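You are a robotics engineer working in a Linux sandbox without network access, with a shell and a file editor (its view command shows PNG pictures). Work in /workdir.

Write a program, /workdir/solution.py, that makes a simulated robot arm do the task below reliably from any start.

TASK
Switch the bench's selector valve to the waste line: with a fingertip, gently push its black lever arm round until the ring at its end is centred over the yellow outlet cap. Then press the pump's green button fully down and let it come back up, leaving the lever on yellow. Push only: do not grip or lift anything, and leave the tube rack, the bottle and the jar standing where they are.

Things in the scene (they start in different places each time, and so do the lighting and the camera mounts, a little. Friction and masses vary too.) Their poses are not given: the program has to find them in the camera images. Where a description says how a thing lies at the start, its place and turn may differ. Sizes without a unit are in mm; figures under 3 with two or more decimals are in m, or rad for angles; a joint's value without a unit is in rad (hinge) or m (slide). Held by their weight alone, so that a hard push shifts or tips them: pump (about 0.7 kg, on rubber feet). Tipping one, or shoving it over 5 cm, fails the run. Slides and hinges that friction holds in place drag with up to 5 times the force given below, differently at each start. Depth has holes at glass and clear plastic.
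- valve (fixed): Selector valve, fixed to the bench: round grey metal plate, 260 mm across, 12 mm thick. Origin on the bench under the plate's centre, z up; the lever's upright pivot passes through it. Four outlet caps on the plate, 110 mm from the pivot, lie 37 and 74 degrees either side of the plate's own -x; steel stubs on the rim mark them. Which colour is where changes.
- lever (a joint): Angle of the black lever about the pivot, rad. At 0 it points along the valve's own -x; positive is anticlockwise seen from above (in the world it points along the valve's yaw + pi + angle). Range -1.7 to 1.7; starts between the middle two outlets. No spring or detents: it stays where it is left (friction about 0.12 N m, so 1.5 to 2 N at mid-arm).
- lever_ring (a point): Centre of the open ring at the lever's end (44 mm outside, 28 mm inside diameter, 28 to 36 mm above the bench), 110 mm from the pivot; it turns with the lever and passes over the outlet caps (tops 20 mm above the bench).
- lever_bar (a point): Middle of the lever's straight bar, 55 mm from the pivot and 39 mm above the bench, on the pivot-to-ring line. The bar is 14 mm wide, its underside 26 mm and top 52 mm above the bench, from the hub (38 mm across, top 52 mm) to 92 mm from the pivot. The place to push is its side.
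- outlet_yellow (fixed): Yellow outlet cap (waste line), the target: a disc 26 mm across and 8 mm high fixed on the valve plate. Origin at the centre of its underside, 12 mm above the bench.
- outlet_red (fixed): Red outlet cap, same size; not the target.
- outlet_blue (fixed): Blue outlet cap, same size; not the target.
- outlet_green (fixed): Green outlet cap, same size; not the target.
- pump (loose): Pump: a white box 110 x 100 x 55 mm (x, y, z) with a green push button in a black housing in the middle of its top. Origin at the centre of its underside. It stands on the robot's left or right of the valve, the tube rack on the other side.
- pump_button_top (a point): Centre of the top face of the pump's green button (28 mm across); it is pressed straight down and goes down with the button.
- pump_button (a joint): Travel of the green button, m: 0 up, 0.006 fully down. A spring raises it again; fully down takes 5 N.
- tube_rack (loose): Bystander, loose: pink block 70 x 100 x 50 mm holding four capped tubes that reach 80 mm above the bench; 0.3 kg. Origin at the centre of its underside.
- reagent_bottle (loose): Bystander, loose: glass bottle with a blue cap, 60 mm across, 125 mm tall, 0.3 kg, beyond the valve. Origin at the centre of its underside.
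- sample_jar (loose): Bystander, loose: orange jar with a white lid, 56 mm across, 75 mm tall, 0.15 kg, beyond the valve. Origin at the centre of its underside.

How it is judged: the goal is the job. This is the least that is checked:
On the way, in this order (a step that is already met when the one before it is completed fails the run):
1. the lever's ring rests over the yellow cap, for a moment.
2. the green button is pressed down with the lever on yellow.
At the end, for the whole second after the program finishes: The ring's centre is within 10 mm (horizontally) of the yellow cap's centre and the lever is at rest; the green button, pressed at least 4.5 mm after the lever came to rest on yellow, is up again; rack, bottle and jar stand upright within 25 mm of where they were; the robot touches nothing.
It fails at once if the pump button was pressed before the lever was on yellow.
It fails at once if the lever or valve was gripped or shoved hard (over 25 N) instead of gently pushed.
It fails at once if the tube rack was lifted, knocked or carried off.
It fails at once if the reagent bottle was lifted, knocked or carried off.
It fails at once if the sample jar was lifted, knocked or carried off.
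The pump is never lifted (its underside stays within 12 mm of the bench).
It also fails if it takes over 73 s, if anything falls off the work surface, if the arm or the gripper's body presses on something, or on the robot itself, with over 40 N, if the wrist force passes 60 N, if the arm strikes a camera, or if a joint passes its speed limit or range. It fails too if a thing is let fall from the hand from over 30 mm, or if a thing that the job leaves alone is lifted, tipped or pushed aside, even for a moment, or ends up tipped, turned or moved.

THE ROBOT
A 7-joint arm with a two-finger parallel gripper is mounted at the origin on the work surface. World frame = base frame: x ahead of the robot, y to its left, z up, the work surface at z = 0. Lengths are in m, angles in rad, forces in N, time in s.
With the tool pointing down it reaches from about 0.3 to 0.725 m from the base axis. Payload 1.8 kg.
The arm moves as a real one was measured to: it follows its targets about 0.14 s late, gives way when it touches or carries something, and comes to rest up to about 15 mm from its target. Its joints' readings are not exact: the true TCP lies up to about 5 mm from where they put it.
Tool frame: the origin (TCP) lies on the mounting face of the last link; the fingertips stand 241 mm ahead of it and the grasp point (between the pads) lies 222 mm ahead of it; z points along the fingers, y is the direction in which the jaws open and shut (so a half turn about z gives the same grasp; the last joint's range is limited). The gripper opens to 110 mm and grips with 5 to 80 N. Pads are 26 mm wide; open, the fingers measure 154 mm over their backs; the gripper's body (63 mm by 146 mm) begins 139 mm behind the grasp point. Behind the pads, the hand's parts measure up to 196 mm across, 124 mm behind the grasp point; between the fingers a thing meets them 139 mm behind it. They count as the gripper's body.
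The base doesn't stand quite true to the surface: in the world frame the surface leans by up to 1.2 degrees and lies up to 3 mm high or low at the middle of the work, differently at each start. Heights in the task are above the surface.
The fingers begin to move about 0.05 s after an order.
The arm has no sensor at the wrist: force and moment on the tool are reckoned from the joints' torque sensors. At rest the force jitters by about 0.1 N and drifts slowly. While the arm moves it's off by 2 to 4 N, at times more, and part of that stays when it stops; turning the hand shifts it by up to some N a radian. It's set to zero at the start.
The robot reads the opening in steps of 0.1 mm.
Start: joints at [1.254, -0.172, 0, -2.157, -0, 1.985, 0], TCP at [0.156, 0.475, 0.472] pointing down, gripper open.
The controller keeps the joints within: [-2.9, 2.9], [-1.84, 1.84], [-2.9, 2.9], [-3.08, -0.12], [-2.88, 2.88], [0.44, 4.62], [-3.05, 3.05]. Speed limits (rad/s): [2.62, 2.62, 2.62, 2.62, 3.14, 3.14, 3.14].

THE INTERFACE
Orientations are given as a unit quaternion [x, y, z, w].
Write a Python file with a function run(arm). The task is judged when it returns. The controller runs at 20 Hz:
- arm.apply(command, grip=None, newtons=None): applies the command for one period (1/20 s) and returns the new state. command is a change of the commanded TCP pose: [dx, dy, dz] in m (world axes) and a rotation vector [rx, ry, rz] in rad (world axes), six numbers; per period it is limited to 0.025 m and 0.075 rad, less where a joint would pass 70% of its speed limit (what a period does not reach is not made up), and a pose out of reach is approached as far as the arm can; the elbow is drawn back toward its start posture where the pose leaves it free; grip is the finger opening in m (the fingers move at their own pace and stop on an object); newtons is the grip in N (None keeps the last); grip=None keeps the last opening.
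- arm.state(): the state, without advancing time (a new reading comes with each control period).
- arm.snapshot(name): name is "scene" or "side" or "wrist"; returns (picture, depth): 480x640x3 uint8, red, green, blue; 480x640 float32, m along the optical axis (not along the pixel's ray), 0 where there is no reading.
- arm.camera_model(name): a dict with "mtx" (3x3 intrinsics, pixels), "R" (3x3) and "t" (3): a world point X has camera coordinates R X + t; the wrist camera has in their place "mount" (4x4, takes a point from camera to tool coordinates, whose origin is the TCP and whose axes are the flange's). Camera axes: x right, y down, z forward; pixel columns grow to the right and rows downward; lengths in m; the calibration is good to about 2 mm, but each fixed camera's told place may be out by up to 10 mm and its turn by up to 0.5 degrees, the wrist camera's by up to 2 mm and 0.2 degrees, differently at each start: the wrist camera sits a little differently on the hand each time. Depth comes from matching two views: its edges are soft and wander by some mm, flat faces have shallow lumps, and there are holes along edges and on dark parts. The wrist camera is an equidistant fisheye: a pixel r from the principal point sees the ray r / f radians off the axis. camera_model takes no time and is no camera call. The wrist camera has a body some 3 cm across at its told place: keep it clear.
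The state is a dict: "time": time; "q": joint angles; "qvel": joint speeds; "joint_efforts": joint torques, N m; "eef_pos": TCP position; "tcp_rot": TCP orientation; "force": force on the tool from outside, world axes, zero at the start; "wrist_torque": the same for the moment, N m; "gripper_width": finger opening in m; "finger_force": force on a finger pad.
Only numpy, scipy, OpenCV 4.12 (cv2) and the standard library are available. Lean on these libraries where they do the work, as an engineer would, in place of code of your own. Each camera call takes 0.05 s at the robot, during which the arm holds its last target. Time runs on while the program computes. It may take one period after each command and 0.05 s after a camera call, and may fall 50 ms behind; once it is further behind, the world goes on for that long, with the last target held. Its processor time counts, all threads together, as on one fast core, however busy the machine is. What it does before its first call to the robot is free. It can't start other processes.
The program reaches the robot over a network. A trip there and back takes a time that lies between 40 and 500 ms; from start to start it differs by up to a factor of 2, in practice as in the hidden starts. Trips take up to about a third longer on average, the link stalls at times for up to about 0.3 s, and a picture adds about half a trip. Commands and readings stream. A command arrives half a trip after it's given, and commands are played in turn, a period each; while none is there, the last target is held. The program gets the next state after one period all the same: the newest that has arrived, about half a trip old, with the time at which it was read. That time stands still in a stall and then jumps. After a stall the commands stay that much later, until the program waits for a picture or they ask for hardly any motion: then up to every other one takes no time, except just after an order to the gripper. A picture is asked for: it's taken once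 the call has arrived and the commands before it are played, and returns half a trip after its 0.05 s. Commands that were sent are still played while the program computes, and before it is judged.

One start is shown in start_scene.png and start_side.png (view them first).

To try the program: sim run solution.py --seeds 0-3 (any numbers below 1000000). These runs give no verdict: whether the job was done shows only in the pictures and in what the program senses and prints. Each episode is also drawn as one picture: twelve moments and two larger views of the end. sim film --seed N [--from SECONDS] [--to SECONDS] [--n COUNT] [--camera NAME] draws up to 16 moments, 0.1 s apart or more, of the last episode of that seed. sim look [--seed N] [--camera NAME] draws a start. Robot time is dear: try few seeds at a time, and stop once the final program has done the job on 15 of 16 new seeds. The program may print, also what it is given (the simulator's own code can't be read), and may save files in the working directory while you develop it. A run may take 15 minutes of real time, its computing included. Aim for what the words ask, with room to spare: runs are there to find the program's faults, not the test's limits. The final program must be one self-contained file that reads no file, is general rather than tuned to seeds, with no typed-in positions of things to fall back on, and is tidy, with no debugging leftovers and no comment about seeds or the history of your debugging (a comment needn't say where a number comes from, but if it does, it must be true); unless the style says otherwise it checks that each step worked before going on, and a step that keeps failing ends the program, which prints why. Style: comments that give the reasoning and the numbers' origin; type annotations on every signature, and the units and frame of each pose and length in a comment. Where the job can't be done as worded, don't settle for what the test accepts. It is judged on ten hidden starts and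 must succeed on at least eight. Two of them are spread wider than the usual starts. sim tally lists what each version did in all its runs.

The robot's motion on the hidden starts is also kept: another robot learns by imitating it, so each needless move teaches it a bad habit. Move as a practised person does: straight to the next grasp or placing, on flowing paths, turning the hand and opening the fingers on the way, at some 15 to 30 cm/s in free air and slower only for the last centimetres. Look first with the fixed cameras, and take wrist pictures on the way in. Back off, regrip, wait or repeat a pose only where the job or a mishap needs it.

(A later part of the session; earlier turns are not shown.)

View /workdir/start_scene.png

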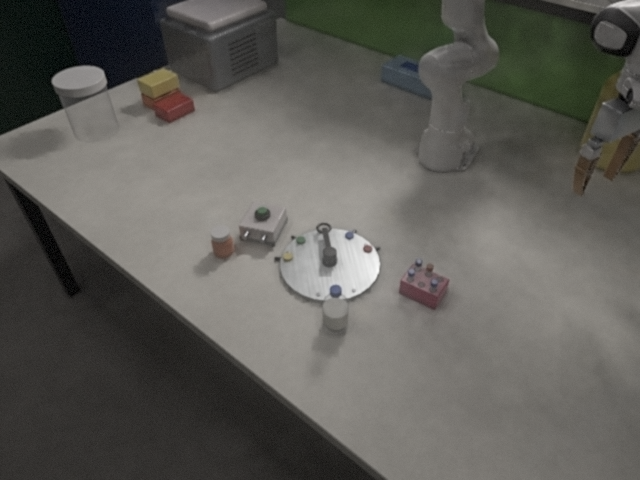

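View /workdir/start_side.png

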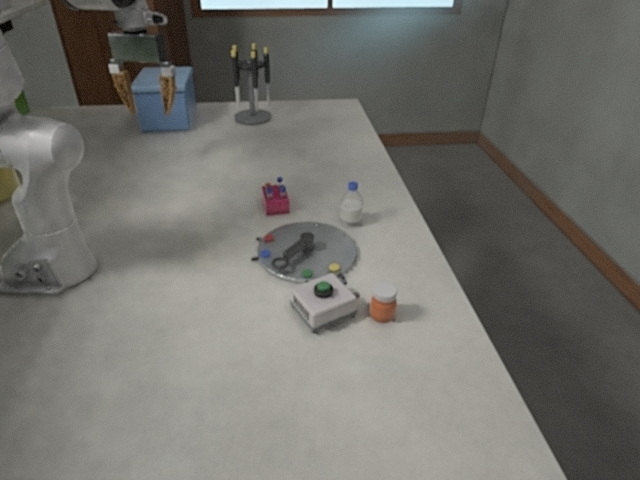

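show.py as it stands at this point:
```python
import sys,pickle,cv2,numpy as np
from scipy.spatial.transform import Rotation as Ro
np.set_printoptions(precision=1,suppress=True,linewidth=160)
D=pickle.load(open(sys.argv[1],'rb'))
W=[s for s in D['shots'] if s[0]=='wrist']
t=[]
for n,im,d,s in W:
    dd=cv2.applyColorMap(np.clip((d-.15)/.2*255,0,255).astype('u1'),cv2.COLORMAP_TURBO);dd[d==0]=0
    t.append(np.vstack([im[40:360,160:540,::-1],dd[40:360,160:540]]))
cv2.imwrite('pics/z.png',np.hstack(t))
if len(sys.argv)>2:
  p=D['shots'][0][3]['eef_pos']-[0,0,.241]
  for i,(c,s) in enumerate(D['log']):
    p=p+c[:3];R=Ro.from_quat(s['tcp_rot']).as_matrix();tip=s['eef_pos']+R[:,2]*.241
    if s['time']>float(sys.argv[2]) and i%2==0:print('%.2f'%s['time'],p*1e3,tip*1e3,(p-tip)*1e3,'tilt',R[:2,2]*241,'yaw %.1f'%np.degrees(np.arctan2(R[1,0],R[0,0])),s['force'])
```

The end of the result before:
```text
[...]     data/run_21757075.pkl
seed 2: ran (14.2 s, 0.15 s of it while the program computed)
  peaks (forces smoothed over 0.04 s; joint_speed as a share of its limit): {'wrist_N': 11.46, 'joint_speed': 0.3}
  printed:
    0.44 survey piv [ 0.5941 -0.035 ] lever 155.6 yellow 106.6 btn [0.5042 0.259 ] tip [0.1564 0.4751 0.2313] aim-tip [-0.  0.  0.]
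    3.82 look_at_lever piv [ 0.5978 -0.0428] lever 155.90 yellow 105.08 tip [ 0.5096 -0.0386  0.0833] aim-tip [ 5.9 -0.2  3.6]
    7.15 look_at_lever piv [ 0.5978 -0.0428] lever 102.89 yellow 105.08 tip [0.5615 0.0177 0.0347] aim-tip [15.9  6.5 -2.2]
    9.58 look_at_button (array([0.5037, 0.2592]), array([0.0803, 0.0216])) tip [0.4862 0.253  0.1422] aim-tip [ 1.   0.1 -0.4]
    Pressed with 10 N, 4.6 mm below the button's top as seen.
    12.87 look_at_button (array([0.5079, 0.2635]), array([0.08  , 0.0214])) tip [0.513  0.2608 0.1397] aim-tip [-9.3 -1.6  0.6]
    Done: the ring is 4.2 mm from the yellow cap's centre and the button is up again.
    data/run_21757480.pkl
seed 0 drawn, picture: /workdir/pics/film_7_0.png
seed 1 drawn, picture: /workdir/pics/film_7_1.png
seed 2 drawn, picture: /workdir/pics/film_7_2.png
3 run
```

```bash
cd /workdir; python3 show.py data/run_21757466.pkl 10.5; python3 show.py data/run_21757480.pkl 3.8; python3 ov.py data/run_*
```

View /workdir/pics/z.png

View /workdir/pics/film_7_2.png

```text
10.88 [556.3 365.3 152. ] [553.9 366.5 147.3] [ 2.5 -1.2  4.7] tilt [-1.5  4.5] yaw -80.9 [ -1.7 -15.3   0.3]
10.97 [557.4 363.4 149.5] [554.  366.7 147.7] [ 3.3 -3.3  1.8] tilt [-1.4  4.5] yaw -80.9 [ -0.9 -15.4  -0.9]
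11.08 [559.7 359.  142.1] [554.3 366.2 147.6] [ 5.4 -7.2 -5.5] tilt [-1.3  4.3] yaw -80.9 [ -1.5 -15.5  -1.7]
11.18 [561.9 354.9 129.4] [555.2 364.7 147.2] [  6.7  -9.7 -17.7] tilt [-1.2  3.8] yaw -81.0 [ -1.9 -15.5  -1.1]
11.28 [562.8 353.3 115.4] [556.7 361.1 144.1] [  6.   -7.8 -28.6] tilt [-1.7  2.9] yaw -81.3 [ -3.3 -15.7  -0.3]
11.38 [562.9 353.  105.2] [559.5 357.2 136.1] [  3.4  -4.2 -30.9] tilt [-1.8  2.4] yaw -81.7 [ -0.5 -15.9   2.6]
11.47 [562.9 353.   99.9] [561.7 354.5 123.4] [  1.2  -1.5 -23.5] tilt [-1.9  2.1] yaw -82.0 [ -0.1 -15.6  -0.6]
11.58 [562.9 353.   96.3] [562.2 353.2 108.5] [  0.7  -0.2 -12.2] tilt [-2.6  1.8] yaw -82.2 [  0.7 -15.8  -0.2]
11.68 [562.9 353.   92.8] [561.9 353.   98.3] [ 1.  -0.  -5.6] tilt [-3.2  1.4] yaw -82.2 [  0.9 -16.6   0.1]
11.78 [562.9 353.   89.3] [561.7 353.4  92.9] [ 1.2 -0.4 -3.6] tilt [-3.4  1.1] yaw -82.1 [  1.3 -16.3  -0.3]
11.88 [562.9 353.   85.8] [561.8 353.8  90.7] [ 1.2 -0.8 -4.9] tilt [-3.1  1. ] yaw -82.1 [  1.2 -16.3  -0.4]
11.98 [562.9 353.   82.3] [561.9 353.9  89.1] [ 1.  -0.9 -6.9] tilt [-2.7  0.9] yaw -82.0 [  1.2 -16.8   0.1]
12.07 [562.9 353.   78.8] [562.  353.7  87.4] [ 0.9 -0.7 -8.6] tilt [-2.4  0.8] yaw -82.0 [  0.7 -16.3   0.2]
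12.18 [562.9 353.   75.9] [562.1 353.7  85.3] [ 0.8 -0.7 -9.4] tilt [-2.1  0.8] yaw -82.0 [ -0.5 -16.3   1.5]
12.28 [562.9 353.   75.1] [562.2 353.7  83.7] [ 0.8 -0.7 -8.6] tilt [-1.8  0.7] yaw -82.0 [ -2.  -15.4   3.8]
12.38 [562.9 353.   75.1] [562.2 353.7  82.7] [ 0.8 -0.7 -7.6] tilt [-1.6  0.6] yaw -82.0 [ -2.2 -15.    5.8]
12.48 [562.9 353.   75.1] [562.2 353.7  82.3] [ 0.8 -0.7 -7.2] tilt [-1.4  0.4] yaw -82.0 [ -1.5 -15.3   5. ]
12.57 [562.9 353.   75.1] [562.2 353.7  82.3] [ 0.7 -0.6 -7.2] tilt [-1.3  0.2] yaw -82.0 [ -1.4 -15.1   5.1]
12.68 [562.9 353.   74.4] [562.2 353.6  82.2] [ 0.7 -0.6 -7.9] tilt [-1.2  0.1] yaw -81.9 [ -1.5 -15.1   4.9]
12.78 [562.9 353.   73.7] [562.2 353.6  82.2] [ 0.7 -0.6 -8.6] tilt [-1.1 -0.1] yaw -81.9 [ -1.2 -14.5   5. ]
12.88 [562.9 353.   73. ] [562.2 353.6  82.1] [ 0.7 -0.6 -9.2] tilt [-0.9 -0.3] yaw -81.9 [ -1.1 -14.8   5.4]
12.97 [562.9 353.   72.3] [562.2 353.6  81.9] [ 0.7 -0.6 -9.7] tilt [-0.8 -0.4] yaw -81.9 [ -0.7 -15.7   5.5]
13.07 [562.9 353.   71.6] [562.2 353.6  81.6] [  0.7  -0.6 -10. ] tilt [-0.6 -0.5] yaw -81.9 [ -0.2 -15.4   6. ]
13.18 [562.9 353.   70.9] [562.2 353.6  81.2] [  0.7  -0.6 -10.4] tilt [-0.5 -0.6] yaw -81.9 [ -0.9 -15.3   6.2]
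13.28 [562.9 353.   70.2] [562.2 353.6  80.9] [  0.7  -0.6 -10.7] tilt [-0.4 -0.7] yaw -81.9 [ -1.4 -16.8   5.7]
13.38 [562.9 353.   69.5] [562.2 353.6  80.6] [  0.7  -0.6 -11.1] tilt [-0.3 -0.8] yaw -81.8 [ -2.4 -16.3   6.7]
13.48 [562.9 353.   68.8] [562.3 353.6  80.5] [  0.7  -0.6 -11.8] tilt [-0.2 -0.9] yaw -81.8 [ -3.3 -16.    7.2]
13.58 [562.9 353.   68.1] [562.3 353.6  80.5] [  0.7  -0.6 -12.4] tilt [-0.1 -1. ] yaw -81.8 [ -3.2 -16.    7.5]
13.68 [562.9 353.   67.4] [562.3 353.6  80.5] [  0.7  -0.6 -13.1] tilt [-0.  -1.1] yaw -81.8 [ -3.3 -16.3   7.8]
13.78 [562.9 353.   66.7] [562.3 353.6  80.4] [  0.6  -0.6 -13.8] tilt [ 0.1 -1.2] yaw -81.8 [ -3.  -16.2   8. ]
13.88 [562.9 353.   66. ] [562.3 353.6  80.4] [  0.6  -0.6 -14.4] tilt [ 0.1 -1.3] yaw -81.8 [ -3.2 -15.9   8.8]
13.98 [562.9 353.   65.3] [562.3 353.6  80.3] [  0.6  -0.6 -15.1] tilt [ 0.2 -1.3] yaw -81.8 [ -3.8 -16.    9.4]
14.08 [562.9 353.   64.6] [562.3 353.6  80.3] [  0.6  -0.6 -15.7] tilt [ 0.2 -1.4] yaw -81.8 [ -3.9 -15.9   9.6]
14.18 [562.9 353.   63.9] [562.3 353.6  80.3] [  0.6  -0.6 -16.4] tilt [ 0.2 -1.4] yaw -81.8 [ -4.  -15.9  10.1]
14.28 [562.9 353.   64.2] [562.3 353.6  80.2] [  0.6  -0.6 -16. ] tilt [ 0.3 -1.4] yaw -81.8 [ -4.2 -16.1  10.5]
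14.38 [562.9 353.   67.6] [562.3 353.6  80.2] [  0.6  -0.6 -12.6] tilt [ 0.3 -1.4] yaw -81.8 [ -4.3 -16.2  10.7]
14.47 [562.9 353.   76.6] [562.3 353.6  80.2] [ 0.6 -0.6 -3.6] tilt [ 0.3 -1.4] yaw -81.8 [ -4.2 -16.4  10.9]
14.58 [562.9 353.   91.5] [562.3 353.6  80.3] [ 0.6 -0.6 11.2] tilt [ 0.3 -1.3] yaw -81.9 [ -3.9 -16.3   9.1]
14.68 [562.9 353.  111.5] [562.6 353.7  81.1] [ 0.3 -0.7 30.3] tilt [ 0.5 -1.2] yaw -81.9 [ -2.7 -15.3   3.5]
14.78 [562.9 353.  130.3] [562.7 353.6  86.1] [ 0.2 -0.6 44.2] tilt [ 0.4 -1.3] yaw -81.9 [ -0.7 -15.5  -1.3]
14.88 [562.9 353.  143.6] [564.2 352.8  96.3] [-1.2  0.2 47.2] tilt [ 0.6 -1.7] yaw -81.9 [  0.9 -17.1  -3.2]
14.97 [562.9 353.  150.8] [566.2 351.6 112.5] [-3.3  1.4 38.4] tilt [ 0.9 -2. ] yaw -82.0 [ -0.5 -15.8  -3.1]
15.08 [562.9 353.  152.9] [567.8 350.9 131.1] [-4.9  2.1 21.8] tilt [ 1.8 -1.9] yaw -82.0 [ -0.4 -15.6  -1.2]
15.18 [562.9 353.  153.1] [568.2 350.8 143.8] [-5.3  2.2  9.2] tilt [ 2.7 -1.6] yaw -82.0 [  0.5 -16.1  -0.1]
15.28 [562.9 353.  153.1] [568.  350.9 149.3] [-5.1  2.1  3.7] tilt [ 3.1 -1.4] yaw -82.0 [  0.2 -16.7  -1.1]
3.86 [515.5 -38.8  86.8] [510.  -38.7  83.5] [ 5.5 -0.1  3.3] tilt [-1.6 -3.3] yaw 65.5 [-1.  -1.   1.9]
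3.97 [516.2 -39.4  85.8] [510.5 -39.3  83.9] [ 5.6 -0.1  1.9] tilt [-1.4 -3.3] yaw 65.4 [-0.9 -1.1  1.3]
4.07 [518.6 -41.6  80.8] [510.6 -39.4  83.9] [ 8.  -2.2 -3.1] tilt [-1.3 -3.2] yaw 65.4 [-0.1 -1.1  1.3]
4.17 [521.9 -44.4  70.1] [510.6 -39.6  83.8] [ 11.3  -4.9 -13.7] tilt [-1.4 -3. ] yaw 65.4 [-0.8 -1.3  1.9]
4.26 [524.1 -46.4  55.9] [511.7 -39.9  82.6] [ 12.4  -6.5 -26.6] tilt [-0.8 -2.2] yaw 65.4 [ 0.2 -0.9  2.3]
4.36 [524.9 -47.1  43.4] [514.4 -41.3  77.4] [ 10.6  -5.9 -34. ] tilt [ 0.4 -1.2] yaw 65.5 [ 0.6 -0.4  3.2]
4.47 [525.1 -47.3  36.1] [517.3 -43.8  66. ] [  7.8  -3.5 -29.9] tilt [ 1. -1.] yaw 65.5 [ 0.2 -0.8  1.5]
4.56 [525.1 -47.3  34. ] [518.6 -45.9  53.3] [  6.5  -1.4 -19.4] tilt [ 0.5 -1.6] yaw 65.6 [1.7 0.1 2.6]
4.67 [525.1 -47.3  33.8] [518.4 -47.5  39.6] [ 6.8  0.2 -5.8] tilt [-1.  -2.9] yaw 65.6 [ 0.  -0.9  0.4]
4.77 [527.  -43.2  34. ] [517.5 -48.   31.7] [9.5 4.7 2.2] tilt [-2.3 -3.8] yaw 65.7 [ 1.3 -0.9 -1.3]
4.87 [530.2 -35.9  34.1] [517.3 -47.1  29.3] [12.9 11.2  4.8] tilt [-2.8 -3.7] yaw 65.8 [ 1.2 -1.7  0.5]
4.97 [533.2 -28.5  34.3] [519.6 -44.3  30.3] [13.6 15.8  4. ] tilt [-2.  -3.2] yaw 66.0 [-0.5 -2.7 -0.4]
5.07 [536.  -20.9  34.5] [523.6 -38.8  32.3] [12.4 17.9  2.2] tilt [-0.6 -2.6] yaw 66.4 [-0.9 -3.1 -0.4]
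5.16 [539.1 -13.5  34.7] [526.7 -32.2  33.9] [12.4 18.8  0.9] tilt [ 0.3 -2.1] yaw 65.4 [-0.2 -7.2 -1.2]
5.26 [543.2  -6.5  34.9] [527.1 -29.3  33.8] [16.1 22.8  1.1] tilt [-0.3 -2. ] yaw 62.1 [-3.2 -9.   0.3]
5.37 [548.1  -0.3  35.1] [527.3 -25.6  33.8] [20.8 25.4  1.3] tilt [-1.4 -1.8] yaw 57.0 [-5.1 -6.3  2.2]
5.46 [553.1   5.3  35.3] [528.9 -20.5  33.9] [24.2 25.8  1.4] tilt [-1.9 -1.6] yaw 53.5 [-4.6 -8.9 -0.1]
5.57 [557.9   9.9  35.4] [532.3 -13.6  34. ] [25.6 23.5  1.4] tilt [-2.5 -1.6] yaw 50.5 [-5.3 -7.6  2.2]
5.67 [562.3  13.4  35.6] [535.4  -8.4  34.2] [26.9 21.8  1.4] tilt [-3.4 -1.6] yaw 47.4 [-5.7 -8.2  1.7]
5.77 [566.3  16.2  35.7] [538.2  -3.9  34.3] [28.1 20.1  1.4] tilt [-4.5 -1.7] yaw 43.7 [-6.8 -8.7  2.9]
5.86 [569.8  18.3  35.8] [540.8  -0.3  34.4] [29.  18.6  1.4] tilt [-5.3 -1.8] yaw 40.3 [-7.  -7.5  1.9]
5.97 [572.9  19.9  35.9] [544.    3.5  34.5] [28.9 16.4  1.4] tilt [-6. -2.] yaw 36.8 [-7.8 -5.8  2.7]
6.07 [575.5  21.1  35.9] [546.8   6.4  34.5] [28.7 14.7  1.4] tilt [-6.4 -2.1] yaw 33.8 [-8.6 -6.3  2.1]
6.16 [577.6  22.   36. ] [549.2   8.7  34.6] [28.4 13.3  1.4] tilt [-6.8 -2.2] yaw 31.3 [-8.  -5.9  2.7]
6.27 [579.3  22.6  36. ] [551.7  11.   34.6] [27.6 11.7  1.4] tilt [-7.  -2.4] yaw 28.6 [-7.9 -7.6  1.1]
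6.36 [580.6  23.1  36. ] [553.7  12.5  34.6] [26.9 10.6  1.4] tilt [-7.1 -2.5] yaw 26.6 [-9.1 -6.9  1. ]
6.47 [581.6  23.4  36. ] [555.8  14.1  34.7] [25.8  9.4  1.4] tilt [-7.1 -2.6] yaw 24.7 [-11.1  -5.5   1.6]
6.57 [582.3  23.7  36.1] [557.4  15.2  34.7] [24.9  8.5  1.4] tilt [-7.  -2.6] yaw 23.4 [-9.4 -5.9  2. ]
6.66 [583.   23.9  36.1] [558.7  16.   34.7] [24.3  7.9  1.4] tilt [-6.9 -2.5] yaw 22.4 [-9.3 -5.4  2.3]
6.77 [583.3  24.   36.1] [559.7  16.6  34.7] [23.6  7.3  1.4] tilt [-6.9 -2.3] yaw 21.5 [-6.8 -5.5  1.5]
6.86 [583.3  24.   36.1] [560.4  17.1  34.7] [22.9  6.9  1.4] tilt [-6.9 -2. ] yaw 20.8 [-8.1 -5.1  2.9]
6.96 [583.3  24.   36.1] [561.   17.4  34.7] [22.3  6.5  1.4] tilt [-6.9 -1.6] yaw 20.4 [-8.9 -4.8  2.8]
7.24 [582.9  23.8  36.1] [561.6  17.8  34.7] [21.3  6.   1.4] tilt [-6.8 -0.7] yaw 20.1 [-10.2  -5.5   3.3]
7.35 [579.8  22.7  36.4] [561.6  17.9  34.7] [18.1  4.8  1.8] tilt [-6.8 -0.5] yaw 20.1 [-10.2  -5.2   3.2]
7.44 [572.   20.   39.3] [561.6  17.9  34.6] [10.4  2.1  4.8] tilt [-6.8 -0.3] yaw 20.0 [-9.5 -4.9  3.6]
7.55 [563.1  16.8  48.3] [561.5  17.9  34.4] [ 1.6 -1.1 13.9] tilt [-6.9  0. ] yaw 20.0 [-9.8 -4.3  3.8]
7.64 [557.9  15.   61.9] [561.4  17.8  34.5] [-3.5 -2.8 27.4] tilt [-6.9  0.3] yaw 19.9 [-8.4 -3.1  1.8]
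7.75 [556.1  14.5  76.8] [561.5  17.5  36.9] [-5.4 -3.  39.9] tilt [-6.1  0.4] yaw 20.0 [-3.1 -2.3 -3.3]
7.85 [555.3  16.3  93.6] [562.1  17.   44.7] [-6.8 -0.7 48.9] tilt [-4.7  0.4] yaw 20.1 [-2.9 -1.4 -3.4]
7.94 [553.1  24.8 113.5] [562.7  17.1  57.4] [-9.6  7.7 56.1] tilt [-3.1  0.8] yaw 20.1 [-1.5 -2.9 -0.8]
8.04 [548.4  42.5 132.5] [561.7  19.   75.5] [-13.2  23.5  57. ] tilt [-1.8  1.4] yaw 20.1 [ 0.  -0.9 -2.5]
8.14 [542.4  65.5 146.7] [558.6  25.4  96.3] [-16.2  40.1  50.3] tilt [-1.4  2.1] yaw 20.0 [-1.6 -4.  -2.6]
8.25 [535.7  90.8 156.5] [554.1  40.6 119.3] [-18.4  50.2  37.1] tilt [-0.9  3.1] yaw 19.9 [-0.8 -3.3 -0.1]
8.35 [528.8 117.1 163. ] [548.7  61.9 137.4] [-19.9  55.2  25.6] tilt [-0.3  3.9] yaw 19.9 [-1.3 -3.8  0.6]
8.44 [521.8 143.9 166.9] [542.4  86.  149.4] [-20.6  57.8  17.5] tilt [0.1 4.3] yaw 19.9 [ 1.2 -3.  -0.3]
8.54 [514.7 170.9 168.5] [534.6 114.7 157.4] [-19.9  56.2  11.1] tilt [0.1 4.6] yaw 20.0 [-1.3 -4.3 -1.3]
8.64 [507.6 197.5 167.6] [526.3 143.4 161.1] [-18.6  54.2   6.6] tilt [-0.1  4.6] yaw 20.0 [-0.2 -4.1  0.3]
8.75 [501.5 221.  164.4] [517.2 173.2 162. ] [-15.7  47.8   2.5] tilt [-0.4  4.6] yaw 20.1 [ 0.3 -4.3 -1.6]
8.84 [496.9 238.4 159.2] [508.7 196.8 162. ] [-11.8  41.6  -2.8] tilt [-0.5  4.6] yaw 20.1 [-0.2 -1.7  0.6]
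8.95 [494.2 248.8 152.7] [498.4 221.3 161.7] [-4.2 27.4 -9. ] tilt [-0.8  4.3] yaw 20.1 [-1.6 -1.4 -1. ]
9.05 [493.2 252.4 147.3] [490.  238.5 159.6] [  3.2  13.9 -12.3] tilt [-1.5  3.7] yaw 20.2 [-0.9 -2.   1.2]
9.15 [493.1 252.8 145.6] [485.6 249.5 155.2] [ 7.5  3.3 -9.6] tilt [-1.9  3.4] yaw 20.2 [-1.4 -3.8 -0.2]
9.25 [493.1 252.8 145.4] [484.7 254.1 149.6] [ 8.4 -1.3 -4.1] tilt [-2.4  3.1] yaw 20.2 [-0.6 -1.9 -0.7]
9.62 [493.3 252.9 145.2] [486.3 253.  142.2] [ 7.1 -0.1  3. ] tilt [-3.4  2.7] yaw 20.0 [-3.1 -2.5  2.1]
9.79 [495.6 253.7 142.8] [486.4 253.  142.4] [9.2 0.7 0.5] tilt [-3.3  2.7] yaw 20.0 [-2.9 -2.3  2.3]
9.89 [500.9 255.6 136. ] [486.4 253.1 142.4] [14.5  2.6 -6.4] tilt [-3.3  2.7] yaw 20.0 [-3.  -2.3  2. ]
9.99 [506.8 257.7 124. ] [486.6 253.  142.4] [ 20.2   4.7 -18.4] tilt [-3.2  2.8] yaw 20.0 [-2.7 -2.7  1.9]
10.08 [509.8 258.8 109.9] [487.8 253.  142. ] [ 22.1   5.8 -32.1] tilt [-2.8  2.9] yaw 19.9 [-2.8 -2.   0.6]
10.19 [510.5 259.1  98.2] [491.5 253.7 138.5] [ 19.    5.4 -40.3] tilt [-1.8  3.3] yaw 19.9 [-2.3 -3.   1.1]
10.28 [510.6 259.1  91.6] [496.1 254.8 130.9] [ 14.4   4.3 -39.3] tilt [-1.1  3.6] yaw 19.9 [-2.3 -1.9  1.8]
10.38 [510.6 259.1  87.8] [500.5 256.  117.8] [ 10.1   3.  -29.9] tilt [-1.1  3.7] yaw 19.8 [-1.9 -1.6  2.1]
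10.49 [510.6 259.1  84.3] [503.  256.9 101.7] [  7.6   2.1 -17.4] tilt [-2.1  3.4] yaw 19.8 [-3.  -3.9 -0.1]
10.59 [510.6 259.1  80.8] [503.7 257.5  90. ] [ 6.9  1.6 -9.2] tilt [-3.2  3. ] yaw 19.8 [-0.4 -2.4  0. ]
10.68 [510.6 259.1  77.3] [504.  257.9  83.7] [ 6.6  1.2 -6.3] tilt [-3.8  2.8] yaw 19.8 [ 0.1 -0.3  0.6]
10.79 [510.6 259.1  73.8] [504.1 258.   81. ] [ 6.5  1.1 -7.2] tilt [-4.   2.6] yaw 19.8 [-1.4 -2.8  2.7]
10.89 [510.6 259.1  70.3] [504.2 258.   80.9] [  6.4   1.  -10.6] tilt [-3.9  2.6] yaw 19.9 [-1.8 -3.6  3. ]
10.98 [510.6 259.1  67.1] [504.2 258.1  80.8] [  6.3   1.  -13.7] tilt [-3.8  2.5] yaw 19.9 [-1.9 -4.1  3.4]
11.09 [510.6 259.1  65.7] [504.3 258.1  79.5] [  6.2   1.  -13.8] tilt [-3.9  2.4] yaw 19.9 [-1.9 -3.6  4.7]
11.19 [510.6 259.1  65.6] [504.4 258.1  77.3] [  6.2   0.9 -11.7] tilt [-4.1  2.3] yaw 19.9 [-3.6 -3.5  5.9]
11.28 [510.6 259.1  65.6] [504.5 258.2  75.7] [  6.1   0.9 -10.1] tilt [-4.2  2.2] yaw 19.9 [-4.9 -2.9 13.6]
11.39 [510.6 259.1  65.6] [504.5 258.2  75.7] [  6.1   0.9 -10.1] tilt [-4.1  2.1] yaw 19.9 [-5.7 -4.3 12.7]
11.48 [510.6 259.1  65.9] [504.5 258.2  75.7] [ 6.1  0.9 -9.8] tilt [-4.1  2. ] yaw 19.9 [-5.7 -4.5 12.7]
11.59 [510.6 259.1  69.3] [504.5 258.2  75.7] [ 6.1  0.9 -6.4] tilt [-4.1  2. ] yaw 19.9 [-5.7 -4.2 12.4]
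11.68 [510.6 259.1  78.3] [504.5 258.2  75.7] [6.1 0.9 2.6] tilt [-4.1  1.9] yaw 19.9 [-5.7 -4.5 12.4]
11.79 [510.6 259.1  93.2] [504.5 258.2  75.7] [ 6.1  0.9 17.5] tilt [-4.   1.8] yaw 19.9 [-5.3 -4.4 12.7]
11.89 [510.6 259.1 112.1] [504.7 258.3  76.1] [ 5.9  0.8 36. ] tilt [-3.9  1.9] yaw 19.9 [-5.1 -4.1  8.1]
11.99 [510.6 259.1 128.2] [504.7 258.3  77.4] [ 5.9  0.8 50.8] tilt [-3.9  1.7] yaw 19.9 [-3.6 -3.2  4.9]
12.08 [510.6 259.1 138.5] [505.5 258.6  83. ] [ 5.1  0.5 55.5] tilt [-4.1  1.6] yaw 19.9 [-1.8 -3.3 -4.1]
12.19 [510.6 259.1 142.9] [509.3 260.   96.4] [ 1.3 -1.  46.5] tilt [-2.9  1.9] yaw 19.9 [-1.2 -3.  -1.5]
12.29 [510.6 259.1 143.6] [512.1 260.9 112.4] [-1.5 -1.9 31.1] tilt [-2.   2.2] yaw 19.9 [ 0.1 -2.  -1.3]
12.38 [510.6 259.1 143.6] [513.5 261.3 126.2] [-2.9 -2.2 17.4] tilt [-1.1  2.4] yaw 19.9 [-2.6 -2.4 -0.1]
12.49 [510.6 259.1 143.6] [513.9 261.4 136.7] [-3.3 -2.3  6.9] tilt [-0.   2.8] yaw 19.9 [-1.3 -2.6 -2. ]
12.59 [510.6 259.1 143.6] [513.6 261.2 139.8] [-3.  -2.1  3.8] tilt [0.3 2.8] yaw 19.9 [-1.7 -2.8 -2.1]
data/run_21757075.pkl stale [] 256
data/run_21757466.pkl stale ['x'] 277
data/run_21757480.pkl stale ['x'] 228
```

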